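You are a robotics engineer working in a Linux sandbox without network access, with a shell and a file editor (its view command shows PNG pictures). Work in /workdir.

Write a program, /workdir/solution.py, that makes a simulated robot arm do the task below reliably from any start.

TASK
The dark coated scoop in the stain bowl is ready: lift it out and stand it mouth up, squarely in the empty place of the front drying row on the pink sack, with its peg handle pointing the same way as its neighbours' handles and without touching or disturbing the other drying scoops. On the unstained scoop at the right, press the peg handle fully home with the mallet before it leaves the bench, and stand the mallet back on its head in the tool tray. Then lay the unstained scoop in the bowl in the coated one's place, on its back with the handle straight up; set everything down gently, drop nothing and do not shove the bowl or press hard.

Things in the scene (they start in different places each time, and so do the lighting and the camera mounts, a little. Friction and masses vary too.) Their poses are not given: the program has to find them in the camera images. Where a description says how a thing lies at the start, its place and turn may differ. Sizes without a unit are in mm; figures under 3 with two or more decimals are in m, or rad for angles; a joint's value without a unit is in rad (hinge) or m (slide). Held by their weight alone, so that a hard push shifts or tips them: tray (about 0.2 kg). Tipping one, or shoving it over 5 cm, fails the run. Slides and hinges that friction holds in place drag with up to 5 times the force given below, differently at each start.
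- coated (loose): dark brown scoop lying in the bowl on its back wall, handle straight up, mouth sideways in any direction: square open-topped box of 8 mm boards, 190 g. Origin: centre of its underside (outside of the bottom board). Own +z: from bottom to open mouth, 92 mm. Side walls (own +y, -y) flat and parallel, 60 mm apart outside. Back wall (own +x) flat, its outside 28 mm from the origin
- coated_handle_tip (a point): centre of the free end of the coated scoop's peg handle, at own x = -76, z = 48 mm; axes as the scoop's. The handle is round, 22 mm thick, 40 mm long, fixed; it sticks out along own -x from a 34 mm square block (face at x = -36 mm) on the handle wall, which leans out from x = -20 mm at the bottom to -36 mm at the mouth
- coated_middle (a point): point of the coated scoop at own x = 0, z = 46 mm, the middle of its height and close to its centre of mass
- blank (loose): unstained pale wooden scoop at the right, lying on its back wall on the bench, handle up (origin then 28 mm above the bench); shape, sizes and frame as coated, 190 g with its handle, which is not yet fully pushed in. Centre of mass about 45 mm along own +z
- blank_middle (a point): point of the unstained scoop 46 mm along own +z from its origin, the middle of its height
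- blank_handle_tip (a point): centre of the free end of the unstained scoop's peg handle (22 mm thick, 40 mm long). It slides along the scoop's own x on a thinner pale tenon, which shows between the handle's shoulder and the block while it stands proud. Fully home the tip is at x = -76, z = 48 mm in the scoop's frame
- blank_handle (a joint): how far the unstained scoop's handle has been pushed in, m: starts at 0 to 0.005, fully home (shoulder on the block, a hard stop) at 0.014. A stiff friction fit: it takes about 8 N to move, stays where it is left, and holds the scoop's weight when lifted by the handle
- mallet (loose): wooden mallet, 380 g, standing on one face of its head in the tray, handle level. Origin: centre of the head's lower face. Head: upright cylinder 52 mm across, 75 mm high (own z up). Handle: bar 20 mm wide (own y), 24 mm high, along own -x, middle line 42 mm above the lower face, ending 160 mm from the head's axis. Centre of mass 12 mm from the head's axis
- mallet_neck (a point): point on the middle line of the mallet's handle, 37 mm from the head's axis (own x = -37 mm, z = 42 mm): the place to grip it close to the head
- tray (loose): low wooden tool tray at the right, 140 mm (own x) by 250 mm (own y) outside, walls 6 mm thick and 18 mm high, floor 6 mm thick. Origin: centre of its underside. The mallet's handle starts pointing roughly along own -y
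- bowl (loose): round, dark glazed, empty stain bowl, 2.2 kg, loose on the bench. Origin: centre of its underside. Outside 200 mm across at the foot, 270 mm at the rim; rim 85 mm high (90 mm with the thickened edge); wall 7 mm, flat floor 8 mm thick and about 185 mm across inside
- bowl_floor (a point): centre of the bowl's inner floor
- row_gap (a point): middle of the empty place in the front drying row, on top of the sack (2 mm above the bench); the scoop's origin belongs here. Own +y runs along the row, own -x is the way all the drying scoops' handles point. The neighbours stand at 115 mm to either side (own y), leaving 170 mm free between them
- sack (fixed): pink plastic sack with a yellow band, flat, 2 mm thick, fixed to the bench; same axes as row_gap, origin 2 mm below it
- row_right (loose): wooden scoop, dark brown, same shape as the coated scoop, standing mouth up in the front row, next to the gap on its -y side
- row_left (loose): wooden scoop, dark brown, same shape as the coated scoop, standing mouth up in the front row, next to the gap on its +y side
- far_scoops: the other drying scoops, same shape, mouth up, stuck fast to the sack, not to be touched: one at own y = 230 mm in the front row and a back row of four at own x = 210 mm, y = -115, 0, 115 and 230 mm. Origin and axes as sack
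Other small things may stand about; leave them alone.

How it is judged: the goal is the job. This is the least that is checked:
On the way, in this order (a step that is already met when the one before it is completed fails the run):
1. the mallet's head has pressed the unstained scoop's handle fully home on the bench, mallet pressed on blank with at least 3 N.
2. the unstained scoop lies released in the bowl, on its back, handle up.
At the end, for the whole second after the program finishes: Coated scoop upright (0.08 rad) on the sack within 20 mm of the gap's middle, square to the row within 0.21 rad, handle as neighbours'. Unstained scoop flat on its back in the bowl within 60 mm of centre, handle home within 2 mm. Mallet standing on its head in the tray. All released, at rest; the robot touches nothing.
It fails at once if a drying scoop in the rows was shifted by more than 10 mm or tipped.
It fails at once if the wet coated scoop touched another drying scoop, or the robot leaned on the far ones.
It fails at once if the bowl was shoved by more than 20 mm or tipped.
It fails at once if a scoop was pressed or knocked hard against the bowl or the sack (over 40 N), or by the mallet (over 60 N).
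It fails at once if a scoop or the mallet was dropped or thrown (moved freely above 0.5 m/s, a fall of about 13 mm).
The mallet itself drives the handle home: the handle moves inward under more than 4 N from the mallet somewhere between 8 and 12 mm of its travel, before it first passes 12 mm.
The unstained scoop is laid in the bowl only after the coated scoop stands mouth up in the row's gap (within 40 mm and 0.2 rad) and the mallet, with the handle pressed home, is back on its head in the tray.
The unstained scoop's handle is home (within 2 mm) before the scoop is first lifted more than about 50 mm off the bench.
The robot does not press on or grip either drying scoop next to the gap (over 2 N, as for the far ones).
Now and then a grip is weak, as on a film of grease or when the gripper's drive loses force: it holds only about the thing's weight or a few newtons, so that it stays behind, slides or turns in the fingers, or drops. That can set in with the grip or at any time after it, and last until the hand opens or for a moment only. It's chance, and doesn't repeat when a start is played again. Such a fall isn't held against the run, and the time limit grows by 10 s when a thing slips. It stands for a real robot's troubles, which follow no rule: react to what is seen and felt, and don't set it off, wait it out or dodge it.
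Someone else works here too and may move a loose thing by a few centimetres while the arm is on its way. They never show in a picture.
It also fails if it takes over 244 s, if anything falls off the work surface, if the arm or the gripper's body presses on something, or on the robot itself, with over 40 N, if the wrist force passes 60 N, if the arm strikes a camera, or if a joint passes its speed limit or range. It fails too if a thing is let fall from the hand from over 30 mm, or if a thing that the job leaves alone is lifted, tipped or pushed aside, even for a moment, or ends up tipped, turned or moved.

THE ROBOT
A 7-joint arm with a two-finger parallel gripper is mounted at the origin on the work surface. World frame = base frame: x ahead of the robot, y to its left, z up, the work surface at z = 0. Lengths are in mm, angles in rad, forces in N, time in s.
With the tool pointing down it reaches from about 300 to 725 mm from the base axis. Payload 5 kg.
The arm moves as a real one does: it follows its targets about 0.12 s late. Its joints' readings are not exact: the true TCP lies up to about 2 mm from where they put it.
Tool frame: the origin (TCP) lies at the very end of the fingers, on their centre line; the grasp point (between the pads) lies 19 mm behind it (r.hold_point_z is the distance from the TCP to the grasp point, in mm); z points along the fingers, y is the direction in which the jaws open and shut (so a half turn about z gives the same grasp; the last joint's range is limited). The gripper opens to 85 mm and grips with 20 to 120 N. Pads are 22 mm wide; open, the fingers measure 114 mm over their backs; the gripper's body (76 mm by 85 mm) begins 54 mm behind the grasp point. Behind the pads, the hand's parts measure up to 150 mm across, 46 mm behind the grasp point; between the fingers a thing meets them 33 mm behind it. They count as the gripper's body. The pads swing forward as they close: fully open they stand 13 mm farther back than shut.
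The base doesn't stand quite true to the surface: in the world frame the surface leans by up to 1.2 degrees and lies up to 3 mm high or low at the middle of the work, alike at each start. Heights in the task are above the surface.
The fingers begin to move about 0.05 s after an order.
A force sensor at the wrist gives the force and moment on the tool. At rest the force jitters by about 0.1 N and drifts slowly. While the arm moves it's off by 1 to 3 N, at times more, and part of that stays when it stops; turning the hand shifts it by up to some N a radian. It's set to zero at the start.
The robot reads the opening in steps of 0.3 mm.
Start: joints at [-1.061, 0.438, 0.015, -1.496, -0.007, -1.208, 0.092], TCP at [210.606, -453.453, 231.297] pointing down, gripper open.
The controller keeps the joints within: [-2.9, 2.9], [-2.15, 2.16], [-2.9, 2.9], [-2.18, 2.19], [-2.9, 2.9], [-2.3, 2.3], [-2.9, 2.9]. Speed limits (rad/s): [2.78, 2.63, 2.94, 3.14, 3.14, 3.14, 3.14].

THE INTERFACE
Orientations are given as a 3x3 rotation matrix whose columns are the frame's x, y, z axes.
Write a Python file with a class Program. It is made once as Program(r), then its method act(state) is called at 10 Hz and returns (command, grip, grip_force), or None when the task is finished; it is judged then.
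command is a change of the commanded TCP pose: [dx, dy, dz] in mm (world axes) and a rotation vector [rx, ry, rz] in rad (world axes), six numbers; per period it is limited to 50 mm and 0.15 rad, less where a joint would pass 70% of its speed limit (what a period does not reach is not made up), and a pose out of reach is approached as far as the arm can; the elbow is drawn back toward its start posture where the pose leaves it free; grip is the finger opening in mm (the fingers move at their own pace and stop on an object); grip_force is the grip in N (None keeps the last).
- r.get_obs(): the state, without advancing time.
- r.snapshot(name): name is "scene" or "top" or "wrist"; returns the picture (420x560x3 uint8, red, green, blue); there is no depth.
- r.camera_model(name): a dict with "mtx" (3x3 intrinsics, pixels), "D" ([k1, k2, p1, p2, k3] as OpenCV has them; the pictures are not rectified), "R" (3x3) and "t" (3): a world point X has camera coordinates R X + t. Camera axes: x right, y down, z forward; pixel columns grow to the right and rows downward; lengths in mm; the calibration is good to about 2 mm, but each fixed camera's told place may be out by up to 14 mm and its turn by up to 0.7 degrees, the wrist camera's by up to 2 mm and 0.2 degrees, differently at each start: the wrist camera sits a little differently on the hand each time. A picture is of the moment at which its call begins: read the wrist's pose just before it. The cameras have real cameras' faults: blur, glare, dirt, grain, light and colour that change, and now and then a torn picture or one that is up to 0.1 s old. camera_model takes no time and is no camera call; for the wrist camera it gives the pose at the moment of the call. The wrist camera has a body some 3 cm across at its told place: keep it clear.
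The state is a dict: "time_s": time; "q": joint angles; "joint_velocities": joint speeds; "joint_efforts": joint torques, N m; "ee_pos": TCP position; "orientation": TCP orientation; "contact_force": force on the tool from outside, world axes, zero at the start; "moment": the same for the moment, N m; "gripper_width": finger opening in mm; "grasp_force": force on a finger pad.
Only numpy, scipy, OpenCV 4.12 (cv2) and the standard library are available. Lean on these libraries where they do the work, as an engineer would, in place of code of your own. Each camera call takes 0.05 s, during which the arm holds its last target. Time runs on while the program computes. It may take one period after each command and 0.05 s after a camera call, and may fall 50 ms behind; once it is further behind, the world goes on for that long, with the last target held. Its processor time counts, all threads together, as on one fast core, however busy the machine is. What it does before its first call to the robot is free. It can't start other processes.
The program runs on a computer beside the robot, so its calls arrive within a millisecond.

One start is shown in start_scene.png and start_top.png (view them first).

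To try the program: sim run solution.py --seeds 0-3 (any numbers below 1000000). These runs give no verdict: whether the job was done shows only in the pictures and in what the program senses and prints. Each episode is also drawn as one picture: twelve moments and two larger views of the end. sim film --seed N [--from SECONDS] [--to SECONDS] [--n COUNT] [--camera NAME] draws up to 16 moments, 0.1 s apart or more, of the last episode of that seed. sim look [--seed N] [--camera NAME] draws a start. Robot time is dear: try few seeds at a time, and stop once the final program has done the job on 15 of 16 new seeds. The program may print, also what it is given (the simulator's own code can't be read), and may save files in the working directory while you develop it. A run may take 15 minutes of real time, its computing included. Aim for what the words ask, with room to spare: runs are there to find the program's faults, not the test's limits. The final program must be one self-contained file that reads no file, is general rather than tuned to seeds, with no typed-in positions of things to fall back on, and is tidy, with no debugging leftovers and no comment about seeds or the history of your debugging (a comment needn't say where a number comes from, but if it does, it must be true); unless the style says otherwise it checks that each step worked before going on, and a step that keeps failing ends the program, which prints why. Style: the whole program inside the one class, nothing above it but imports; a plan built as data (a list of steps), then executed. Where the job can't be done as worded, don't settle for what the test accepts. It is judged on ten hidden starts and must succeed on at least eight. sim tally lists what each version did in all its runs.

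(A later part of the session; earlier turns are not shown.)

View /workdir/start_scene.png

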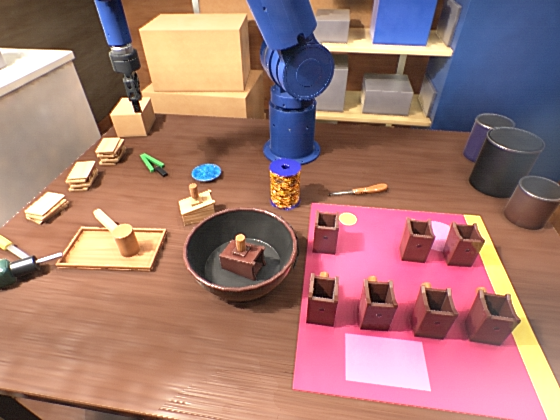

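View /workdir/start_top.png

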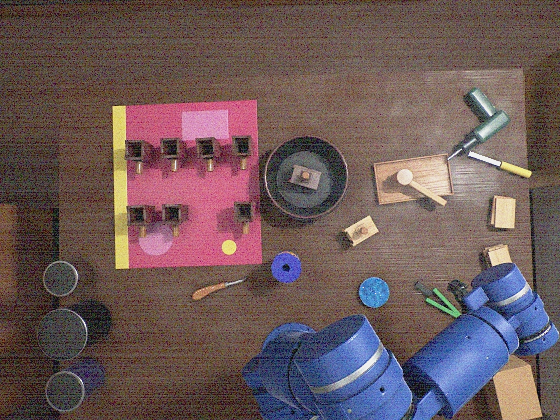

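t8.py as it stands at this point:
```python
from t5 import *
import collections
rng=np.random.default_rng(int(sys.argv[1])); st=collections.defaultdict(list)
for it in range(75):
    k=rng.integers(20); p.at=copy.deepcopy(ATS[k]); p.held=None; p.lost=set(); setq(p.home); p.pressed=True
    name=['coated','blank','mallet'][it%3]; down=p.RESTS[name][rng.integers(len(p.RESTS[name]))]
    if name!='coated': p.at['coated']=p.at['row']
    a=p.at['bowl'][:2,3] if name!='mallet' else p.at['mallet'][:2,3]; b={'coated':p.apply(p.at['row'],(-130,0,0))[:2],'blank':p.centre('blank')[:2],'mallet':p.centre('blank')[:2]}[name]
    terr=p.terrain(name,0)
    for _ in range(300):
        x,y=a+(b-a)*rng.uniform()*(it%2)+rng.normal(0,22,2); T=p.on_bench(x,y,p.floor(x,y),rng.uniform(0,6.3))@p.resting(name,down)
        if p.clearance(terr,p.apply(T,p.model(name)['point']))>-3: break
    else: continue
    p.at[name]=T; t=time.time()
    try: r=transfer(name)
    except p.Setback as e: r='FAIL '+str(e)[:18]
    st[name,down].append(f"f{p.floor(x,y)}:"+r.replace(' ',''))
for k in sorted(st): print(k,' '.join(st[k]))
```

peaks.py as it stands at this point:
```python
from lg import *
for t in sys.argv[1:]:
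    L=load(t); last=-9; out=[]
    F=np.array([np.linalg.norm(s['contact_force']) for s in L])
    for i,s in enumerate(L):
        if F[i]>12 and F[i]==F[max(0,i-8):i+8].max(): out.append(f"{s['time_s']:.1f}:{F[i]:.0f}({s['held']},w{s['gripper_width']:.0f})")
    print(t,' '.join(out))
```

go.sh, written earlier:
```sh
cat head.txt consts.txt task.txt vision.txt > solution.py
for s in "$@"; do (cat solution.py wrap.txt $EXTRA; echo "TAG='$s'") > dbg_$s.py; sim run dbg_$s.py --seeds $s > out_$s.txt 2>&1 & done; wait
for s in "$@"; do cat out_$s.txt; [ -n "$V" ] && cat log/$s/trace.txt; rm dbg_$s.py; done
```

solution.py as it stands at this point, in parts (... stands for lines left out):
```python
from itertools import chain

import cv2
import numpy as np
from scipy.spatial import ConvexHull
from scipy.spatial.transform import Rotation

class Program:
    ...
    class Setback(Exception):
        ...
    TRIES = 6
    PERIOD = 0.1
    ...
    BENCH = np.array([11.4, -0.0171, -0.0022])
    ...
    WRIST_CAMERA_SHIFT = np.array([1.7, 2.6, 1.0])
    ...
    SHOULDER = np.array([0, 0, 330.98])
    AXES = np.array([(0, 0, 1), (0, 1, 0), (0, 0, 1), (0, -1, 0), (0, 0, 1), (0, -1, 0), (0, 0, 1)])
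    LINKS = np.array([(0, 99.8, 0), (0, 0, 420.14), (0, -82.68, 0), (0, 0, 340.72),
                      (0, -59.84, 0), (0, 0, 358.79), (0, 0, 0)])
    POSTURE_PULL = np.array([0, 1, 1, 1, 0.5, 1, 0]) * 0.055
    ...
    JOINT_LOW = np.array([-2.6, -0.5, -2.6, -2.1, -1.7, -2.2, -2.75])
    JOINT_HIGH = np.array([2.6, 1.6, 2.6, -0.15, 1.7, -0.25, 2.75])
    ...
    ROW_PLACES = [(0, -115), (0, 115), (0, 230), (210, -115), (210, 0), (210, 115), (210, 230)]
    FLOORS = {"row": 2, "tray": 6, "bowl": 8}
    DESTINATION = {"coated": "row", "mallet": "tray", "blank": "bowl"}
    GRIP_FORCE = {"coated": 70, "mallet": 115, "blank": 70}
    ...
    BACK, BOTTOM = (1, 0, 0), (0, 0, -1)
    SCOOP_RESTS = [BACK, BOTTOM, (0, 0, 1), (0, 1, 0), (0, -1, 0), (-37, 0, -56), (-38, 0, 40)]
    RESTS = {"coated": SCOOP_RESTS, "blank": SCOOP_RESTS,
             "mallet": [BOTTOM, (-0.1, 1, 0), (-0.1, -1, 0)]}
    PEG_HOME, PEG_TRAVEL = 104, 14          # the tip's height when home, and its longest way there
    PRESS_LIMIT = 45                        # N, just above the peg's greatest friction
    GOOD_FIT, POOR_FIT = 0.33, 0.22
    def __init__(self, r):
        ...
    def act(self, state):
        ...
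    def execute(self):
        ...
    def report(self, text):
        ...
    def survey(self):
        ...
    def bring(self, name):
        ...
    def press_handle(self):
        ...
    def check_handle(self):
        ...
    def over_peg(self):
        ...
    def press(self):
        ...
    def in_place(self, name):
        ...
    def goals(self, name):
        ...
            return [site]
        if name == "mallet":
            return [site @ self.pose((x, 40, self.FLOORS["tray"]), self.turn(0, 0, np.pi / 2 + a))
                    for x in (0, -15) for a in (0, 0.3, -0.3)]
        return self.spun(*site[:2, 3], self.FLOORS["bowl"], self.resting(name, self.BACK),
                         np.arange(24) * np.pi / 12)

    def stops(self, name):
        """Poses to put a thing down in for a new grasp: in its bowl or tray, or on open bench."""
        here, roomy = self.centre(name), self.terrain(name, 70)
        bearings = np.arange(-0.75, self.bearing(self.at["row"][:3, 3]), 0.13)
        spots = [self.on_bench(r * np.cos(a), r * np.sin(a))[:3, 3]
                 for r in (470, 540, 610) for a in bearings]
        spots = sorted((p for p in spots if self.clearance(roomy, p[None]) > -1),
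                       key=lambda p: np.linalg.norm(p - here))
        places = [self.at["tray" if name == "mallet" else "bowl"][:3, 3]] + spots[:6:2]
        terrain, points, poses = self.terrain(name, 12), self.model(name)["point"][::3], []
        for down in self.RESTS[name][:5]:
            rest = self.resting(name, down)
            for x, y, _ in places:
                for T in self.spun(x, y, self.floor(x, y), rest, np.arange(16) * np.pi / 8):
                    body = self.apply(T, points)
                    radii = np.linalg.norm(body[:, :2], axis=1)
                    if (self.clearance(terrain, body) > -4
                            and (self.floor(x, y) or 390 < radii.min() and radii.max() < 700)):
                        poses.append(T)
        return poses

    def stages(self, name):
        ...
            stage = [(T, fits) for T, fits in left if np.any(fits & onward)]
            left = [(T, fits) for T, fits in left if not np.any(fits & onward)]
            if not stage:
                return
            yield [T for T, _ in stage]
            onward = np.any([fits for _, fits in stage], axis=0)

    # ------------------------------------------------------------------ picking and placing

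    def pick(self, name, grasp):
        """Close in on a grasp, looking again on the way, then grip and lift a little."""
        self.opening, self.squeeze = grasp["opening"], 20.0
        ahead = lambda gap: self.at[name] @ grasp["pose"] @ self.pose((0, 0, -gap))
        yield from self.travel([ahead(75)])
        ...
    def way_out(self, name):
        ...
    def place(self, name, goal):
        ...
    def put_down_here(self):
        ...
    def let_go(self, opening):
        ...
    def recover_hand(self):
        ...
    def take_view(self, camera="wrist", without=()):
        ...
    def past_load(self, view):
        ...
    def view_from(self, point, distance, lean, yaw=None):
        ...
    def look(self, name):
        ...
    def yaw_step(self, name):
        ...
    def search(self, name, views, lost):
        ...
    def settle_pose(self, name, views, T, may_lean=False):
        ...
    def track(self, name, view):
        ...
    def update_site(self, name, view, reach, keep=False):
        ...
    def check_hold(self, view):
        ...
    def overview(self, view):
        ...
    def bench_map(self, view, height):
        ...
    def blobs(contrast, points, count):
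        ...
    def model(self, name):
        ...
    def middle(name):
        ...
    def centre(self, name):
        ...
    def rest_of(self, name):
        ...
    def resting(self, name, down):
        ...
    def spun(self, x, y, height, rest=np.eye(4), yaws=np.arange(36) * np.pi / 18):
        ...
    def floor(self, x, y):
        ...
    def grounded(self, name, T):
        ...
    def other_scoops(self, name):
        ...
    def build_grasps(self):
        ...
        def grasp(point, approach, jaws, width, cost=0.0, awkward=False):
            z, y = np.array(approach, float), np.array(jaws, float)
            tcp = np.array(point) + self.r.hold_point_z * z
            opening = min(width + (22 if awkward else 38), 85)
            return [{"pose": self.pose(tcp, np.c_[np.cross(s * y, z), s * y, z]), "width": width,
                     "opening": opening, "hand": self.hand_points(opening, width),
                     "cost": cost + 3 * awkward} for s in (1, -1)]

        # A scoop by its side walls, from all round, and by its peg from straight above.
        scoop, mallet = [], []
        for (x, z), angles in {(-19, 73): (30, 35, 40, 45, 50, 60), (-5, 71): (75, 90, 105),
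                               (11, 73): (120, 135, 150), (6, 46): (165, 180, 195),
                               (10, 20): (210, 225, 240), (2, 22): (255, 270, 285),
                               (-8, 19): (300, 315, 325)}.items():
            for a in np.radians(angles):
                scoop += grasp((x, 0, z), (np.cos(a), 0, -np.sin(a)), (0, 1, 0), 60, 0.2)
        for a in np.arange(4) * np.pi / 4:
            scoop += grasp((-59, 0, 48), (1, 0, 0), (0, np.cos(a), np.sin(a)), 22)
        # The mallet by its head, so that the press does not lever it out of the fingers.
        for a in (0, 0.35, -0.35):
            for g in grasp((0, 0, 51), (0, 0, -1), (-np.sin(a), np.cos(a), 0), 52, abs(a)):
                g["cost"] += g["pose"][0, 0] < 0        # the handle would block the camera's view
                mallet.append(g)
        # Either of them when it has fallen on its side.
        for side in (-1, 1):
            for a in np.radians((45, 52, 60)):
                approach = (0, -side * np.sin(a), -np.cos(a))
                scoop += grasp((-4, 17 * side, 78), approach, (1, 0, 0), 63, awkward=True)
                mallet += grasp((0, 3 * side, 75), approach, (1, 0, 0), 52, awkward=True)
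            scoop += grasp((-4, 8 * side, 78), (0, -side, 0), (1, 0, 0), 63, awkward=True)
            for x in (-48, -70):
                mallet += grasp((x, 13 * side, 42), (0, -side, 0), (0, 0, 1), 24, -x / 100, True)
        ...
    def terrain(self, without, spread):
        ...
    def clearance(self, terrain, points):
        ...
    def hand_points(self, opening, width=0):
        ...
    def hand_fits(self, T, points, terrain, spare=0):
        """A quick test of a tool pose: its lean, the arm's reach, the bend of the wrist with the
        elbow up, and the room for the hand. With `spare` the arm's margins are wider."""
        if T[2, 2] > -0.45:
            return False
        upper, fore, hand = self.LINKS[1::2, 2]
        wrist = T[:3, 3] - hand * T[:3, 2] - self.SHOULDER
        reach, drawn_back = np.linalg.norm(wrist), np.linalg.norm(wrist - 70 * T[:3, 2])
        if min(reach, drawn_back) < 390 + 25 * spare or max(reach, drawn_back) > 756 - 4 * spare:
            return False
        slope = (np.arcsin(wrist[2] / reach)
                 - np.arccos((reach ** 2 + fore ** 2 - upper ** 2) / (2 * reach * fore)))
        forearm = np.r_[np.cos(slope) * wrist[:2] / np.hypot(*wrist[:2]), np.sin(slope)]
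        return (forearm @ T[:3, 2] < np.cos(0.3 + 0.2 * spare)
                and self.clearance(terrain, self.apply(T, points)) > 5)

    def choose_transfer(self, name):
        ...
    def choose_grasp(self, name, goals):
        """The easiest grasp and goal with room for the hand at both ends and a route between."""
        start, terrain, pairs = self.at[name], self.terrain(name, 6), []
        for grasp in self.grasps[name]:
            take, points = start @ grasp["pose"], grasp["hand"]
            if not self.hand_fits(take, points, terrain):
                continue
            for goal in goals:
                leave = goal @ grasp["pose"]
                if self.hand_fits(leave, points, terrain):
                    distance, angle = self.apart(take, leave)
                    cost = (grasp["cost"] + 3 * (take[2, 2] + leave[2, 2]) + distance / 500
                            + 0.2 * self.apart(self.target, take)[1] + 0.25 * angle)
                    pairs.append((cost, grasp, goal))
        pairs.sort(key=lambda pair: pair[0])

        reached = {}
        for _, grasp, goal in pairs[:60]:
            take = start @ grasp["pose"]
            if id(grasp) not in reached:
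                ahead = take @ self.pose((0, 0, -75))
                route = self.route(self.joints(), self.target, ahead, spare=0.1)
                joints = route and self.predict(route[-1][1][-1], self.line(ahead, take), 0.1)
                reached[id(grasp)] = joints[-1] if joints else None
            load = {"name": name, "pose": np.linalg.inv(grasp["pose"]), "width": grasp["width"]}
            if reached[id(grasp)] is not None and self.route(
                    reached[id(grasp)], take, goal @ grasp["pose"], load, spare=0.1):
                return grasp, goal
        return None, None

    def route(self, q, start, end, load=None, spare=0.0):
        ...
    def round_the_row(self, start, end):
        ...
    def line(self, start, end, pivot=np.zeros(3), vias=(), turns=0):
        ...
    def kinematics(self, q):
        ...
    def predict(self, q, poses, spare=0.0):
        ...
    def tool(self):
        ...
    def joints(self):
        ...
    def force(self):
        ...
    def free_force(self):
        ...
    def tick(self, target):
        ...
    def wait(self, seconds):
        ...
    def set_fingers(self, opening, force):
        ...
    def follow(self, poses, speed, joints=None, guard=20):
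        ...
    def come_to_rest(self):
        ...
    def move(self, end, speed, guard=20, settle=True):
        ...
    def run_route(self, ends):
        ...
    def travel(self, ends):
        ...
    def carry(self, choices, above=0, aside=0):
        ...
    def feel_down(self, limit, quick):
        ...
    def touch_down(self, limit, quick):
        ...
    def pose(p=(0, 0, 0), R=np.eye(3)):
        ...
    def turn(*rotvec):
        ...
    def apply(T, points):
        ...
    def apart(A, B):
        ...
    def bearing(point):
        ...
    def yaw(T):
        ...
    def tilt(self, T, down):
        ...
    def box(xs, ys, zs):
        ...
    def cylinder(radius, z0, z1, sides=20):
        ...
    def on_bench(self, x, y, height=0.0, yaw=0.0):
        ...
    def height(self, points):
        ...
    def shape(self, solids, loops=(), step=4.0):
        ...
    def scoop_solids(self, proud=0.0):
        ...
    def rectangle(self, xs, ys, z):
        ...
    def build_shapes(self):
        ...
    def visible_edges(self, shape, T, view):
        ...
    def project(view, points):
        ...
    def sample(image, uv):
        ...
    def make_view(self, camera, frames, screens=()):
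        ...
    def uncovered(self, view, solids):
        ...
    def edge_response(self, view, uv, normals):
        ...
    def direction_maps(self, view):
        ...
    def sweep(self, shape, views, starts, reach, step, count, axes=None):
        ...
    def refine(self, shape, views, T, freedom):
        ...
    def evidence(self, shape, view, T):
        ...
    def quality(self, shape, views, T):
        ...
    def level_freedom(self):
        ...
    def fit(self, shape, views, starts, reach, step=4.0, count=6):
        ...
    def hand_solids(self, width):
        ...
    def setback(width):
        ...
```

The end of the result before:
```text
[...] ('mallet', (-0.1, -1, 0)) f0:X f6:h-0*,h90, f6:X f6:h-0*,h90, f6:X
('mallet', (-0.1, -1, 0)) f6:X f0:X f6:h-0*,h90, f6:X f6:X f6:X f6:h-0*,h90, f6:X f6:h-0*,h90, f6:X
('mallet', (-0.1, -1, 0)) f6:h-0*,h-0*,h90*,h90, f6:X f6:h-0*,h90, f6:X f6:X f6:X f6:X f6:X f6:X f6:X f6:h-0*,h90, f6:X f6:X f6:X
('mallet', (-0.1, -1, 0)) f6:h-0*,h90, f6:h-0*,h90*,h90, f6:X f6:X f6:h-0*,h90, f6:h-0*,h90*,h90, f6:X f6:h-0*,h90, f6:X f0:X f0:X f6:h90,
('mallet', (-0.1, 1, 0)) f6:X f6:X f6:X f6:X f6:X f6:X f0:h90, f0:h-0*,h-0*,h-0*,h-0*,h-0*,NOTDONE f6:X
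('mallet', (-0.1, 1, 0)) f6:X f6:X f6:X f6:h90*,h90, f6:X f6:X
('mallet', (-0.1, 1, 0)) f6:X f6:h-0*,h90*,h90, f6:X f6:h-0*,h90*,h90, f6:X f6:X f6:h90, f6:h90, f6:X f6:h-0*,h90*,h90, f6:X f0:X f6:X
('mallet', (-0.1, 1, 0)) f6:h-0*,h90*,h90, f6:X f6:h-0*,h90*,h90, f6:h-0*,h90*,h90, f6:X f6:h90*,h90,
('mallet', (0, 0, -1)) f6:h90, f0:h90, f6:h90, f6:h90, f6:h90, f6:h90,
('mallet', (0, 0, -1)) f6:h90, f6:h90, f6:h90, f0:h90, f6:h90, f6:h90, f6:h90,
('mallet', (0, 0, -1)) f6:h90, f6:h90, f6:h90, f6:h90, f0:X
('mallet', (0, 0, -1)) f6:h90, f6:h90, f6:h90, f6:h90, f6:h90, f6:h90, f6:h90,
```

```bash
cd /workdir; python3 - <<'E'
s=open('task.txt').read()
s=s.replace('''        if T[2, 2] > -0.45:
            return False
''','''        in_gap = np.hypot(*(T[:2, 3] - self.at["row"][:2, 3])) < 60
        if T[2, 2] > (-0.88 if in_gap else -0.45):
            return False
''')
s=s.replace("grasp((x, 13 * side, 42)","grasp((x, 16 * side, 42)").replace("for x in (-48, -70):","for x in (-45, -65):")
open('task.txt','w').write(s)
E
cat head.txt consts.txt task.txt vision.txt > solution.py
for i in 0 1 2 3; do OMP_NUM_THREADS=1 python3 t5.py $i > o$i.txt 2>&1 & done; wait; cat o?.txt | sed 's/\[.*\] \[.*\] \[/[/; s/(0\.[0-9]*)//g'
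for i in 0 1 2 3; do OMP_NUM_THREADS=1 python3 t8.py $i > o$i.txt 2>&1 & done; wait; cat o?.txt | sed 's/(0\.[0-9]*)/,/g; s/FAILnowaytotakethe/X/g' | sort | grep -v blank| cut -c1-330
```

```text
0 [567.8    9.04] p-0 w40 w90  | w30* w90  | w40 w90  | w30* w90  | p-0 w40 w90  | w35 w90  | w35* w90  | w30* w90  | mallet 0 | h90  | p-0 
4 [425.97  19.11] w35 w90  | w35 w90  | w40 w90  | p-0 w40 w90  | p-0 w40 w90  | w35 w90  | w40 w90  | w40 w90  | mallet 0 | h90  | p-0 
8 [665.22   6.43] p-0 w35 w90  | w40 w90  | w40 w90  | p-0 w40 w90  | w35 w90  | w35 w90  | p-0 w40 w90  | p-0 w40 w90  | mallet 0 | h90  | p-0 
12 [434.99 -31.38] w35 w90  | p-0 w40 w90  | p-0 w40 w90  | p-0 w40 w90  | w35 w90  | w35 w90  | w35 w90  | w35 w90  | mallet 0 | h90  | p-0 
16 [517.77  -4.19] w40 w90  | p-0 w40 w90  | p-0 w40 w90  | w35 w90  | w40 w90  | w35 w90  | p-0 w30* w90  | w30* w90  | mallet 0 | h90  | p-0 
1 [622.2   23.91] p-0 w30* w90  | p-0 w40 w90  | w40 w90  | w30* w90  | p-0 w40 w90  | w35 w90  | w30* w90  | p-0 w30* w90  | mallet 0 | h90  | p-0 
5 [650.47 -22.33] p-0 w40 w90  | w30* w90  | w40 w90  | p-0 w35* w90  | w35 w90  | w35 w90  | p-0 w40 w90  | p-0 w40 w90  | mallet 0 | h90  | p-0 
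9 [485.12 -84.76] w35 w90  | w40 w90  | p-0 w40 w90  | p-0 w40 w90  | w40 w90  | w35 w90  | w35 w90  | w35 w90  | mallet 0 | h90  | p-0 
13 [498.06  51.6 ] w40 w90  | w35 w90  | p-0 w40 w90  | p-0 w40 w90  | w40 w90  | w35 w90  | w30* w90  | w30* w90  | mallet 0 | h90  | p-0 
17 [554.03  15.5 ] w35* w90  | p-0 w35 w90  | p-0 w40 w90  | w40 w90  | w40 w90  | p-0 w30* w90  | p-0 w30* w90  | w35 w90  | mallet 0 | h90  | p-0 
2 [656.8    9.07] p-0 w35 w90  | p-0 w35 w90  | w40 w90  | w30* w90  | p-0 w40 w90  | w40 w90  | w30* w90  | p-0 w40 w90  | mallet 0 | h90  | p-0 
6 [573.71 -36.74] p-0 w35 w90  | w35 w90  | w40 w90  | p-0 w30* w90  | w35 w90  | w35 w90  | p-0 w35 w90  | p-0 w35 w90  | mallet 0 | h90  | p-0 
10 [610.67   7.57] p-0 w30* w90  | w40 w90  | p-0 w35 w90  | p-0 w40 w90  | w35* w90  | w35 w90  | p-0 w30* w90  | p-0 w30* w90  | mallet 0 | h90  | p-0 
14 [645.75 -22.3 ] w35 w90  | w40 w90  | p-0 w35 w90  | w35 w90  | w40 w90  | p-0 w40 w90  | p-0 w40 w90  | p-0 w40 w90  | mallet 0 | h90  | p-0 
18 [491.74  56.05] w40 w90  | p-0 w40 w90  | p-0 w40 w90  | w40 w90  | w35 w90  | w35 w90  | w30* w90  | w30* w90  | mallet 0 | h90  | p-0 
3 [454.86 -80.21] w40 w90  | w35 w90  | w40 w90  | p-0 w40 w90  | p-0 w40 w90  | w40 w90  | w35 w90  | w35 w90  | mallet 0 | h90  | p-0 
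7 [608.77 -38.35] p-0 w35 w90  | w40 w90  | w30* w90  | p-0 w35 w90  | w40 w90  | w40 w90  | p-0 w40 w90  | p-0 w35 w90  | mallet 0 | h90  | p-0 
11 [503.44  18.98] w30* w90  | w40 w90  | p-0 w40 w90  | p-0 w40 w90  | w40 w90  | w35 w90  | w35 w90  | w30* w90  | mallet 0 | h90  | p-0 
15 [550.32 -24.08] w40 w90  | w35 w90  | p-0 p-0 p-0 w40 w90  | w40 w90  | w35 w90  | w30* w90  | p-0 w30* w90  | p-0 w30* w90  | mallet 0 | h90  | p-0 
19 [582.02  46.68] w40 w90  | p-0 w40 w90  | p-0 w40 w90  | w40 w90  | w30* w90  | p-0 w40 w90  | p-0 w35 w90  | w35 w90  | mallet 0 | h90  | p-0 
('coated', (-37, 0, -56)) f0:h90*,w90, f8:w90, f8:w90, f8:w105,w90,
('coated', (-37, 0, -56)) f2:w120*,w90, f8:w105,w90,
('coated', (-37, 0, -56)) f2:w90, f8:w105,w90, f2:w105*,w90,
('coated', (-37, 0, -56)) f8:w105,w90, f8:w90,
('coated', (-38, 0, 40)) f2:w-105*,w-60*,w40*,w90, f8:w-120,w-60*,w30*,w90, f8:X f2:w-120*,w-45*,w30*,w90,
('coated', (-38, 0, 40)) f2:w-120*,w-90*,w-90*,w-35,w40,NOTDONE f2:w-105*,w-90*,w-90*,w-45*,w45*,NOTDONE f8:w-135,w-45*,w45*,w90, f8:w-105,w-60*,w40*,w90,
('coated', (-38, 0, 40)) f8:w-105,w-45*,w30*,w90, f8:w-105,w-60*,w35*,w90, f8:w-120,w-60*,w40*,w90, f2:w-120*,w-45*,w40*,w90, f8:w-120,w-60*,w35*,w90,
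('coated', (-38, 0, 40)) f8:w-105,w-60*,w40*,w90, f8:w-120,w-45*,w35*,w90, f8:w-120,w-45*,w45*,w90,
('coated', (0, -1, 0)) f2:h90*,w90, f8:h-0,h90,w90,
('coated', (0, -1, 0)) f8:h-0,h90,w90, f2:X
('coated', (0, -1, 0)) f8:h-0,h90,w90, f2:X f8:h90,w90, f8:h-0,h90,w90, f8:h-0,h90,w90,
('coated', (0, -1, 0)) f8:h-0,h90,w90, f8:h-0,h90,w90, f2:h-0*,h90*,w90, f8:h90,w90,
('coated', (0, 0, -1)) f2:w90, f8:w90, f2:h90*,w90,
('coated', (0, 0, -1)) f8:w90, f8:h90,w90, f2:w90, f8:w90, f8:w90, f8:w90,
('coated', (0, 0, -1)) f8:w90, f8:w90, f0:h90*,w90, f8:w90, f8:w90, f8:w90,
('coated', (0, 0, -1)) f8:w90, f8:w90, f8:w90, f8:w90, f0:w120*,w90,
('coated', (0, 0, 1)) f2:w-60*,w40*,w90, f8:w-35,w40,w90, f8:X f2:X
('coated', (0, 0, 1)) f2:w-90*,w-60*,w35*,w90,
('coated', (0, 0, 1)) f2:w-90,w-90,w-90,w-45*,w35*,NOTDONE
('coated', (0, 0, 1)) f8:w-60*,w45*,w90, f8:w-45*,w35*,w90, f8:w-90,w-45*,w45*,w90,
('coated', (0, 1, 0)) f2:h90*,w90, f2:X f8:h-0,h90,w90, f8:X
('coated', (0, 1, 0)) f8:h90,w90, f2:X f2:X
('coated', (0, 1, 0)) f8:h90,w90, f2:X f2:h90*,w90, f8:h90,w90,
('coated', (0, 1, 0)) f8:h90,w90, f8:h90,w90, f8:h90,w90,
('coated', (1, 0, 0)) f8:p-0,w40,w90, f2:w35*,w90, f2:p-0,w35,w90,
('coated', (1, 0, 0)) f8:p-0,w40,w90, f8:w30*,w90, f8:p-0,w35,w90, f2:p-0,w35,w90, f8:p-0,w30*,w90, f0:p-0*,p-0*,p-0*,p-0*,p-0*,NOTDONE f8:p-0,w30*,w90,
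('coated', (1, 0, 0)) f8:w30*,w90,
('coated', (1, 0, 0)) f8:w40,w90, f2:p-0,w40,w90, f8:p-0,w40,w90, f2:p-0*,w30*,w90, f0:p-0,w35,w90, f8:w35*,w90,
('mallet', (-0.1, -1, 0)) f0:h-0*,h90, f6:h-0*,h90, f6:h-0*,h90, f6:h-0*,h90, f6:X
('mallet', (-0.1, -1, 0)) f6:h-0*,h-0*,h90*,h90, f6:h-0*,h90, f6:h-0*,h90, f6:h-0,h-0,h-0*,h90, f6:X f6:h-0*,h90, f6:X f6:h-0*,h-0*,h90*,h90, f6:h-0*,h90, f6:h-0*,h90, f6:h-0*,h90, f6:h-0,h-0,h-0*,h90, f6:h-0*,h90, f6:h-0*,h90,
('mallet', (-0.1, -1, 0)) f6:h-0*,h90, f0:X f6:h-0*,h90, f6:X f6:X f6:h-0*,h90, f6:h-0*,h90, f6:X f6:h-0*,h90, f6:X
('mallet', (-0.1, -1, 0)) f6:h-0*,h90, f6:h-0,h-0,h90, f6:h-0*,h90, f6:X f6:h-0*,h90, f6:h-0,h-0,h90, f6:h-0*,h90, f6:h-0*,h90, f6:X f0:X f0:h-0*,h90, f6:h90,
('mallet', (-0.1, 1, 0)) f6:h-0*,h90*,h90, f6:X f6:X f6:X f6:h-0*,h90*,h90, f6:h-0*,h90*,h90, f0:h90, f0:h-0*,h-0*,h-0*,h-0*,h-0*,NOTDONE f6:X
('mallet', (-0.1, 1, 0)) f6:h-0*,h90*,h90, f6:X f6:h-0*,h90*,h90, f6:h90*,h90, f6:h-0*,h90*,h90, f6:h-0*,h-0*,h-0*,h-0*,h-0*,NOTDONE
('mallet', (-0.1, 1, 0)) f6:h-0*,h90*,h90, f6:h-0*,h90*,h90, f6:X f6:h-0*,h90*,h90, f6:h-0*,h90*,h90, f6:h-0*,h90*,h90, f6:h90, f6:h90, f6:h-0*,h90*,h90, f6:h-0*,h90*,h90, f6:h-0*,h90*,h90, f0:X f6:X
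('mallet', (-0.1, 1, 0)) f6:h-0*,h90*,h90, f6:h-0*,h90*,h90, f6:h-0*,h90*,h90, f6:h-0*,h90*,h90, f6:h-0*,h90*,h90, f6:h90*,h90,
('mallet', (0, 0, -1)) f6:h90, f0:h90, f6:h90, f6:h90, f6:h90, f6:h90,
('mallet', (0, 0, -1)) f6:h90, f6:h90, f6:h90, f0:h90, f6:h90, f6:h90, f6:h90,
('mallet', (0, 0, -1)) f6:h90, f6:h90, f6:h90, f6:h90, f0:X
('mallet', (0, 0, -1)) f6:h90, f6:h90, f6:h90, f6:h90, f6:h90, f6:h90, f6:h90,
```

```bash
cd /workdir; python3 - <<'E'
s=open('task.txt').read()
def between(s,a,b,new):
    i=s.index(a); j=s.index(b,i); return s[:i]+new+s[j:]
s=between(s,"    def stops(","    # ------------------------------------------------------------------ picking",'''    def open_places(self, name):
        """A few places on the bench near a thing where nothing stands."""
        roomy = self.terrain(name, 70)
        bearings = np.arange(-0.75, self.bearing(self.at["row"][:3, 3]), 0.13)
        places = [self.on_bench(r * np.cos(a), r * np.sin(a))[:3, 3]
                  for r in (470, 540, 610) for a in bearings]
        places = [p for p in places if self.clearance(roomy, p[None]) > -1]
        return sorted(places, key=lambda p: np.linalg.norm(p - self.centre(name)))[:8:2]

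    def stops(self, name, places):
        """Poses to put a thing down in for a new grasp, but not those it has just come from."""
        terrain, points, poses = self.terrain(name, 12), self.model(name)["point"][::3], []
        for down in self.RESTS[name][:5]:
            rest = self.resting(name, down)
            for x, y, _ in places:
                for T in self.spun(x, y, self.floor(x, y), rest, np.arange(16) * np.pi / 8):
                    body = self.apply(T, points)
                    radii = np.linalg.norm(body[:, :2], axis=1)
                    if (self.clearance(terrain, body) > -4
                            and (self.floor(x, y) or 390 < radii.min() and radii.max() < 700)):
                        poses.append(T)
        return [T for T in poses
                if all(d > 25 or a > 0.25 for d, a in (self.apart(T, U) for U in self.visited))]

    def stages(self, name):
        """Yield lists of poses to aim for: the goals, then the stops one grasp away from them,
        then two, and so on. Stops on the bench come only after those in the bowl or the tray."""
        goals = self.goals(name)
        yield goals
        terrain, grasps = self.terrain(name, 9), self.grasps[name]
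        usable = lambda T: np.array([self.hand_fits(T @ g["pose"], g["hand"], terrain, spare=1)
                                     for g in grasps])
        vessel = [self.at["tray" if name == "mallet" else "bowl"][:3, 3]]
        for places in (vessel, vessel + self.open_places(name)):
            onward = np.any([usable(T) for T in goals], axis=0)
            left = [(T, usable(T)) for T in self.stops(name, places)]
            for _ in range(4):
                ways = np.array([np.sum(fits & onward) for _, fits in left])
                if not ways.any():
                    break
                many = ways >= 0.6 * ways.max()
                for chosen in (many, (ways > 0) & ~many):
                    yield [T for T, _ in compress(left, chosen)]
                onward = np.any([fits for _, fits in compress(left, ways)], axis=0)
                left = list(compress(left, ways == 0))

''')
s=s.replace('''        start, terrain, pairs = self.at[name], self.terrain(name, 6), []
''','''        start, terrain, pairs = self.at[name], self.terrain(name, 6), []
''')
open('task.txt','w').write(s)
h=open('head.txt').read(); open('head.txt','w').write(h.replace("import chain","import chain, compress"))
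E
cat head.txt consts.txt task.txt vision.txt > solution.py
for i in 0 1 2 3; do OMP_NUM_THREADS=1 python3 t5.py $i > o$i.txt 2>&1 & done; wait; cat o?.txt | sed 's/\[.*\] \[.*\] \[/[/; s/(0\.[0-9]*)//g'
for i in 0 1 2 3; do OMP_NUM_THREADS=1 python3 t8.py $i > o$i.txt 2>&1 & done; wait; cat o?.txt | sed 's/FAILnowaytotakethe/X/g' | python3 -c "
import sys,re,collections
d=collections.defaultdict(list)
for l in sys.stdin:
    k,r=l.split(')) '); d[k]+=r.split()
for k,v in sorted(d.items()): print(k,len(v),'X',sum(':X' in x or 'X'==x[-1] for x in v),'loop',sum('NOTDONE' in x for x in v),'mean',round(sum(x.count('(') for x in v)/len(v),1),'maxt',max([float(t) for x in v for t in re.findall(r'\(([\d.]+)\)',x)]))"
```

```text
0 [567.8    9.04] p-0 w40 w90  | p-0 w40 w90  | p-0 w40 w90  | w35 w90  | p-0 w35 w90  | w45 w90  | w40 w90  | p-0 w35 w90  | mallet 0 | h90  | p-0 
4 [425.97  19.11] p-0 w40 w90  | w35 w90  | w40 w90  | p-0 w40 w90  | p-0 w40 w90  | w35 w90  | w35 w90  | w35 w90  | mallet 0 | h90  | p-0 
8 [665.22   6.43] p-0 w35 w90  | p-0 w40 w90  | w40 w90  | p-0 w40 w90  | w35 w90  | w35 w90  | p-0 w40 w90  | p-0 w35 w90  | mallet 0 | h90  | p-0 
12 [434.99 -31.38] w40 w90  | p-0 w40 w90  | p-0 w40 w90  | p-0 w40 w90  | w35 w90  | w40 w90  | w35 w90  | w35 w90  | mallet 0 | h90  | p-0 
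16 [517.77  -4.19] w40 w90  | p-0 w40 w90  | p-0 w40 w90  | w40 w90  | w35 w90  | p-0 w40 w90  | p-0 w40 w90  | w35 w90  | mallet 0 | h90  | p-0 
1 [622.2   23.91] p-0 w40 w90  | p-0 w40 w90  | w40 w90  | w35 w90  | p-0 w40 w90  | w40 w90  | w40 w90  | p-0 w35 w90  | mallet 0 | h90  | p-0 
5 [650.47 -22.33] p-0 w35 w90  | p-0 w40 w90  | w35 w90  | p-0 w35 w90  | w35 w90  | w35 w90  | p-0 w35 w90  | p-0 w35 w90  | mallet 0 | h90  | p-0 
9 [485.12 -84.76] w35 w90  | w35 w90  | p-0 w40 w90  | p-0 w40 w90  | w45 w90  | w35 w90  | w35 w90  | w35 w90  | mallet 0 | h90  | p-0 
13 [498.06  51.6 ] w35 w90  | w45 w90  | p-0 w40 w90  | p-0 w40 w90  | w35 w90  | w35 w90  | w35 w90  | p-0 w40 w90  | mallet 0 | h90  | p-0 
17 [554.03  15.5 ] p-0 w40 w90  | p-0 w35 w90  | p-0 w35 w90  | w40 w90  | w40 w90  | p-0 w35 w90  | p-0 w40 w90  | p-0 w40 w90  | mallet 0 | h90  | p-0 
2 [656.8    9.07] p-0 w35 w90  | p-0 w35 w90  | w40 w90  | p-0 w40 w90  | p-0 w40 w90  | w40 w90  | w35 w90  | p-0 w40 w90  | mallet 0 | h90  | p-0 
6 [573.71 -36.74] p-0 w35 w90  | w35 w90  | w40 w90  | p-0 w40 w90  | w35 w90  | w35 w90  | p-0 w35 w90  | p-0 w35 w90  | mallet 0 | h90  | p-0 
10 [610.67   7.57] p-0 w35 w90  | p-0 w40 w90  | p-0 w35 w90  | p-0 w40 w90  | p-0 w40 w90  | w35 w90  | p-0 w40 w90  | p-0 w35 w90  | mallet 0 | h90  | p-0 
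14 [645.75 -22.3 ] w35 w90  | w40 w90  | p-0 w35 w90  | w35 w90  | w40 w90  | p-0 w40 w90  | p-0 w40 w90  | p-0 w40 w90  | mallet 0 | h90  | p-0 
18 [491.74  56.05] w45 w90  | p-0 w40 w90  | p-0 w40 w90  | w40 w90  | w35 w90  | w35 w90  | p-0 w40 w90  | p-0 w40 w90  | mallet 0 | h90  | p-0 
3 [454.86 -80.21] w35 w90  | p-0 w40 w90  | w40 w90  | p-0 w40 w90  | p-0 w40 w90  | w45 w90  | w35 w90  | w35 w90  | mallet 0 | h90  | p-0 
7 [608.77 -38.35] p-0 w40 w90  | w35 w90  | w40 w90  | p-0 w35 w90  | w45 w90  | w40 w90  | p-0 w40 w90  | p-0 w40 w90  | mallet 0 | h90  | p-0 
11 [503.44  18.98] p-0 w40 w90  | w40 w90  | p-0 w40 w90  | p-0 w40 w90  | w40 w90  | w35 w90  | p-0 w40 w90  | p-0 w40 w90  | mallet 0 | h90  | p-0 
15 [550.32 -24.08] w40 w90  | p-0 w40 w90  | p-0 w40 w90  | w35 w90  | w40 w90  | p-0 w40 w90  | p-0 w40 w90  | p-0 w40 w90  | mallet 0 | h90  | p-0 
19 [582.02  46.68] w35 w90  | p-0 w40 w90  | p-0 w40 w90  | w40 w90  | w35 w90  | p-0 w40 w90  | p-0 w35 w90  | p-0 w40 w90  | mallet 0 | h90  | p-0 
('blank', (-37, 0, -56 19 X 1 loop 0 mean 2.0 maxt 0.3
('blank', (-38, 0, 40 11 X 0 loop 0 mean 2.0 maxt 0.7
('blank', (0, -1, 0 12 X 3 loop 0 mean 2.4 maxt 0.3
('blank', (0, 0, -1 15 X 1 loop 0 mean 1.5 maxt 0.2
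('blank', (0, 0, 1 14 X 0 loop 0 mean 1.9 maxt 0.7
('blank', (0, 1, 0 14 X 4 loop 0 mean 2.1 maxt 0.4
('blank', (1, 0, 0 15 X 0 loop 0 mean 1.0 maxt 0.1
('coated', (-37, 0, -56 11 X 0 loop 0 mean 1.6 maxt 0.2
('coated', (-38, 0, 40 16 X 1 loop 0 mean 4.1 maxt 0.6
('coated', (0, -1, 0 13 X 2 loop 0 mean 2.1 maxt 0.4
('coated', (0, 0, -1 20 X 0 loop 0 mean 1.2 maxt 0.2
('coated', (0, 0, 1 9 X 2 loop 1 mean 2.9 maxt 0.9
('coated', (0, 1, 0 14 X 5 loop 0 mean 1.4 maxt 0.2
('coated', (1, 0, 0 17 X 0 loop 0 mean 2.9 maxt 0.3
('mallet', (-0.1, -1, 0 41 X 11 loop 0 mean 1.4 maxt 0.6
('mallet', (-0.1, 1, 0 34 X 8 loop 0 mean 1.4 maxt 0.4
('mallet', (0, 0, -1 25 X 1 loop 0 mean 1.0 maxt 0.1
```

```bash
cd /workdir; EXTRA=inject.txt bash go.sh 1 6 11; python3 peaks.py 1 6 11; for s in 1 6 11; do echo == $s; grep -v "done\|site" log/$s/trace.txt | uniq -f2 | awk '/INJECT/{c++} c>=2' | cut -c1-130; done
```

```text
seed 1: ran (201.63 s, 12.28 s of it while the program computed)
  peaks (forces smoothed over 0.04 s; joint_speed as a share of its limit): {'wrist_N': 21.03, 'joint_speed': 0.43}
  printed:
       6.1 s  done: survey the bench
      50.6 s  done: stand the coated scoop in the gap
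      68.0 s  setback (press the handle with the mallet): the mallet slipped out of the fingers
     134.3 s  the mallet has slipped by 9 mm and 0.04 rad
     137.4 s  setback (press the handle with the mallet): the mallet slipped as it was lifted
     164.3 s  the peg went in 9.3 mm and stopped at 24 N
     165.4 s  done: press the handle with the mallet
     175.7 s  done: stand the mallet in the tray
     178.7 s  done: see that the handle is home
     200.1 s  done: lay the unstained scoop in the bowl
seed 1 drawn, picture: /workdir/pics/film_42_1.png
1 run
seed 6: stopped at 147.87 s: the force at the wrist passed 60 N (147.87 s, 16.35 s of it while the program computed)
  peaks (forces smoothed over 0.04 s; joint_speed as a share of its limit): {'wrist_N': 61.72, 'joint_speed': 0.47}
  printed:
       6.1 s  done: survey the bench
      39.6 s  setback (stand the coated scoop in the gap): the coated slipped out of the fingers
      65.8 s  done: stand the coated scoop in the gap
      92.7 s  the peg went in 10.4 mm and stopped at 27 N
      93.6 s  done: press the handle with the mallet
     102.9 s  done: stand the mallet in the tray
     104.9 s  done: see that the handle is home
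     115.0 s  setback (lay the unstained scoop in the bowl): the blank slipped out of the fingers
     124.1 s  setback (lay the unstained scoop in the bowl): the blank is not to be seen
seed 6 drawn, picture: /workdir/pics/film_40_6.png
1 run
seed 11: ran (202.5 s, 11.6 s of it while the program computed)
  peaks (forces smoothed over 0.04 s; joint_speed as a share of its limit): {'wrist_N': 19.76, 'joint_speed': 0.48}
  printed:
       5.9 s  done: survey the bench
      19.5 s  setback (stand the coated scoop in the gap): the coated slipped out of the fingers
      48.3 s  done: stand the coated scoop in the gap
      64.4 s  setback (press the handle with the mallet): the grip on the mallet is too weak to press with
      64.9 s  setback (press the handle with the mallet): the mallet slipped out of the fingers
      84.8 s  the mallet has slipped by 7 mm and 0.01 rad
      90.9 s  setback (press the handle with the mallet): the mallet slipped as it was lifted
     108.7 s  the mallet has slipped by 6 mm and 0.00 rad
     114.8 s  setback (press the handle with the mallet): the mallet slipped as it was lifted
     136.2 s  the mallet has slipped by 7 mm and 0.01 rad
     169.0 s  the peg went in 12.4 mm and stopped at 23 N
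     169.9 s  done: press the handle with the mallet
     179.8 s  done: stand the mallet in the tray
     182.1 s  done: see that the handle is home
     200.9 s  done: lay the unstained scoop in the bowl
seed 11 drawn, picture: /workdir/pics/film_41_11.png
1 run
1 135.9:19(mallet,w50) 164.4:22(mallet,w50) 187.2:15(None,w21)
6 35.2:14(None,w60) 54.0:15(None,w61) 92.8:24(mallet,w50) 143.5:20(None,w60) 147.8:67(blank,w59)
11 19.5:22(coated,w47) 20.6:19(None,w11) 169.1:20(mallet,w50)
== 1
  67.3 [18] INJECT
  68.0 [18] setback (press the handle with the mallet): the mallet slipped out of the fingers
  71.4 [19] look blank views 1 q 0.53 rival 0.38 at [ 458.7 -370.4   32.4] down [ 1.   -0.02  0.  ]
  78.4 [22] look mallet views 3 q 0.54 rival 0.50 at [ 574.1 -359.7   33.7] down [-0.12 -0.98  0.14]
  81.4 [23] look mallet views 1 q 0.57 rival 0.35 at [ 573.2 -361.1   34.3] down [-0.09 -1.    0.01]
  81.4 [23] pick mallet w24 -0
  83.6 [24] track mallet 1.2 [0.58, 0.58, 0.49, 0.4]
  85.2 [25] track mallet 0.9 [0.55, 0.55, 0.32, 0.31]
  88.7 [26] hold False [ 1.8 -0.9 -2.8] q 0.37 w 21.6 f 110
  93.3 [27] hold False [ 1.8 -0.8 -2.4] q 0.38 w 21.6 f 110
  97.2 [27] touch after 20.3 low 0.7 F 7.8
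 100.5 [28] look mallet views 1 q 0.61 rival 0.24 at [ 439.2 -164.1   30.2] down [-0.09 -1.    0.01]
 100.5 [28] pick mallet w52 90
 103.8 [29] track mallet 2.7 [0.56, 0.55, 0.33, 0.56]
 106.1 [30] track mallet 0.6 [0.53, 0.52, 0.3, 0.29]
 109.5 [31] hold False [ 2.3 -1.1  2.2] q 0.47 w 48.3 f 119
 114.5 [32] hold False [ 2.2 -1.7  4.2] q 0.48 w 48.3 f 119
 119.9 [32] touch after 24.5 low 2.8 F 5.6
 125.2 [33] look mallet views 1 q 0.50 rival 0.32 at [ 603.5 -247.    45.6] down [-0.   -0.02 -1.  ]
 125.2 [33] pick mallet w52 90
 128.6 [34] track mallet 3.2 [0.58, 0.58, 0.38, 0.37]
 130.7 [35] track mallet 1.1 [0.43, 0.43, 0.36, 0.31]
 134.3 [36] the mallet has slipped by 9 mm and 0.04 rad
 134.3 [36] hold True [ 1.8 -1.8 -0.5] q 0.35 w 50.0 f 119
 135.8 [36] touch after 10.8 low 18.0 F 19.5
 137.4 [36] setback (press the handle with the mallet): the mallet slipped as it was lifted
 139.8 [37] look blank views 1 q 0.53 rival 0.38 at [ 458.6 -370.6   32.4] down [ 1.   -0.02  0.  ]
 142.1 [38] look mallet views 1 q 0.42 rival 0.28 at [ 599.1 -247.    45.7] down [-0.   -0.02 -1.  ]
 142.1 [38] pick mallet w52 90
 144.6 [39] track mallet 1.8 [0.61, 0.61, 0.41, 0.32]
 146.8 [40] track mallet 0.2 [0.45, 0.45, 0.38, 0.31]
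 150.4 [41] hold False [ 1.1 -1.8 -0.7] q 0.40 w 50.2 f 119
 153.7 [42] hold False [ 0.8 -2.   0.7] q 0.35 w 50.2 f 120
 153.7 [42] track blank 1.8 [0.6, 0.6, 0.33, 0.61]
 160.3 [42] touch after 19.2 low 113.9 F 6.7
 164.3 [42] the peg went in 9.3 mm and stopped at 24 N
 165.4 [43] hold False [ 0.9 -1.8 -0.4] q 0.36 w 50.2 f 120
 168.1 [44] hold False [ 1.1 -1.8 -0.8] q 0.38 w 50.2 f 120
 171.9 [44] touch after 20.0 low 6.8 F 3.6
 175.7 [45] look mallet views 1 q 0.45 rival 0.24 at [ 596.4 -249.5   45.8] down [-0.   -0.02 -1.  ]
 178.7 [46] look blank views 1 q 0.48 rival 0.30 at [ 459.1 -370.3   32.4] down [ 1.   -0.02  0.  ]
 178.7 [46] handle [0.48, 0.48, 0.53]
 180.6 [47] look blank views 1 q 0.54 rival 0.38 at [ 459.  -370.3   32.4] down [ 1.   -0.02  0.  ]
 180.6 [47] pick blank w22 -0
 182.5 [48] track blank 0.1 [0.53, 0.53, 0.52, 0.52]
 184.2 [49] track blank 0.6 [0.49, 0.49, 0.26, 0.49]
 188.0 [50] hold False [ 0.4 -2.1 -0. ] q 0.45 w 20.5 f 68
 192.8 [51] hold False [ 0.8 -2.4 -0.8] q 0.50 w 20.5 f 68
 197.1 [51] touch after 21.2 low 7.8 F 6.4
 200.1 [52] look blank views 1 q 0.61 rival 0.51 at [631.7  10.   36.6] down [ 1.   -0.02  0.  ]
== 6
 114.4 [32] INJECT
 115.0 [32] setback (lay the unstained scoop in the bowl): the blank slipped out of the fingers
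 124.1 [35] look blank views 3 q 0.23 rival 0.22 at [614.2  54.9  38.8] down [-0.01  1.   -0.01]
 124.1 [35] setback (lay the unstained scoop in the bowl): the blank is not to be seen
 133.8 [38] look blank views 3 q 0.33 rival 0.30 at [574.4 219.3  49.1] down [ 0.02  0.   -1.  ]
 133.8 [38] pick blank w60 90
 138.5 [39] track blank 2.6 [0.53, 0.53, 0.29, 0.27]
 140.8 [40] track blank 0.6 [0.53, 0.53, 0.18, 0.24]
 144.4 [41] hold False [ 0.1  0.1 -1.7] q 0.40 w 59.1 f 79
== 11
  64.1 [17] INJECT
  64.4 [18] setback (press the handle with the mallet): the grip on the mallet is too weak to press with
  64.4 [18] INJECT
  64.9 [18] setback (press the handle with the mallet): the mallet slipped out of the fingers
  69.3 [20] look blank views 2 q 0.46 rival 0.37 at [ 436.  -190.3   32.4] down [1.   0.   0.02]
  74.0 [22] look mallet views 2 q 0.65 rival 0.45 at [ 376.4 -288.3   31.5] down [-0.1   0.99 -0.02]
  76.7 [23] look mallet views 1 q 0.54 rival 0.33 at [ 375.5 -289.2   31.5] down [-0.1   0.99 -0.02]
  76.7 [23] pick mallet w52 90
  79.6 [24] track mallet 0.8 [0.63, 0.62, 0.3, 0.3]
  81.2 [25] track mallet 0.7 [0.62, 0.62, 0.3, 0.31]
  84.8 [26] the mallet has slipped by 7 mm and 0.01 rad
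  84.8 [26] hold True [-4.3  0.2  3.7] q 0.49 w 48.3 f 119
  89.3 [26] touch after 13.9 low -6.2 F 8.6
  90.9 [26] setback (press the handle with the mallet): the mallet slipped as it was lifted
  97.0 [28] look blank views 2 q 0.42 rival 0.32 at [ 435.9 -190.2   32.4] down [1.   0.   0.02]
  98.7 [29] look mallet views 1 q 0.55 rival 0.36 at [ 373.9 -289.    31.6] down [-0.1   0.99 -0.02]
  99.8 [30] look mallet views 1 q 0.53 rival 0.34 at [ 374.1 -289.    31.6] down [-0.1   0.99 -0.02]
  99.8 [30] pick mallet w52 90
 103.5 [31] track mallet 1.1 [0.62, 0.61, 0.3, 0.3]
 105.2 [32] track mallet 0.5 [0.6, 0.41, 0.3, 0.29]
 108.7 [33] the mallet has slipped by 6 mm and 0.00 rad
 108.7 [33] hold True [-4.  -0.5  4.7] q 0.61 w 48.3 f 119
 113.2 [33] touch after 14.2 low -5.4 F 11.4
 114.8 [33] setback (press the handle with the mallet): the mallet slipped as it was lifted
 120.6 [35] look blank views 2 q 0.42 rival 0.33 at [ 436.1 -190.3   32.4] down [1.   0.   0.02]
 122.3 [36] look mallet views 1 q 0.54 rival 0.36 at [ 372.8 -289.2   31.6] down [-0.1   0.99 -0.02]
 123.4 [37] look mallet views 1 q 0.53 rival 0.33 at [ 373.1 -289.2   31.6] down [-0.1   0.99 -0.02]
 123.4 [37] pick mallet w52 90
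 127.1 [38] track mallet 0.5 [0.63, 0.63, 0.29, 0.3]
 128.8 [39] track mallet 0.5 [0.61, 0.55, 0.3, 0.26]
 132.3 [40] hold False [-3.9 -0.2  4.5] q 0.61 w 48.3 f 119
 136.2 [41] the mallet has slipped by 7 mm and 0.01 rad
 136.2 [41] hold True [-3.7 -0.   6. ] q 0.52 w 48.3 f 119
 138.2 [42] hold False [-0.6 -0.   1.2] q 0.55 w 48.3 f 119
 143.2 [42] touch after 23.9 low 4.4 F 3.5
 146.3 [43] look mallet views 1 q 0.48 rival 0.31 at [ 562.6 -263.    46.4] down [-0.01 -0.01 -1.  ]
 146.3 [43] pick mallet w52 90
 149.4 [44] track mallet 1.5 [0.51, 0.51, 0.36, 0.34]
 151.7 [45] track mallet 0.4 [0.48, 0.48, 0.44, 0.4]
 155.3 [46] hold False [0.2 0.3 2.1] q 0.38 w 50.2 f 119
 158.2 [47] hold False [ 0.3 -0.   2.2] q 0.25 w 50.2 f 119
 158.2 [47] track blank 1.0 [0.62, 0.62, 0.36, 0.36]
 163.5 [47] touch after 15.3 low 117.6 F 6.9
 169.0 [47] the peg went in 12.4 mm and stopped at 23 N
 169.9 [48] hold False [-0.4  0.3  2.5] q 0.34 w 50.2 f 120
 172.6 [49] hold False [-0.5  0.8  2.6] q 0.32 w 50.2 f 120
 176.2 [49] touch after 19.4 low 7.6 F 7.6
 179.8 [50] look mallet views 1 q 0.54 rival 0.31 at [ 558.6 -227.2   46.4] down [-0.   -0.02 -1.  ]
 182.1 [51] look blank views 1 q 0.34 rival 0.26 at [ 436.1 -190.1   32.4] down [1.   0.   0.02]
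 182.1 [51] handle [0.34, 0.34, 0.4]
 182.9 [52] look blank views 1 q 0.41 rival 0.32 at [ 435.8 -190.5   32.4] down [1.   0.   0.02]
 182.9 [52] pick blank w22 -0
 184.7 [53] track blank 1.0 [0.42, 0.42, 0.26, 0.4]
 186.4 [54] track blank 0.5 [0.4, 0.39, 0.24, 0.26]
 190.1 [55] hold False [1.5 0.7 1.1] q 0.37 w 20.2 f 68
 194.2 [56] hold False [1.6 0.7 0.5] q 0.51 w 20.2 f 68
 198.3 [56] touch after 20.6 low 8.3 F 3.8
 200.9 [57] look blank views 1 q 0.52 rival 0.38 at [521.9  18.7  38.4] down [1.   0.   0.02]
```

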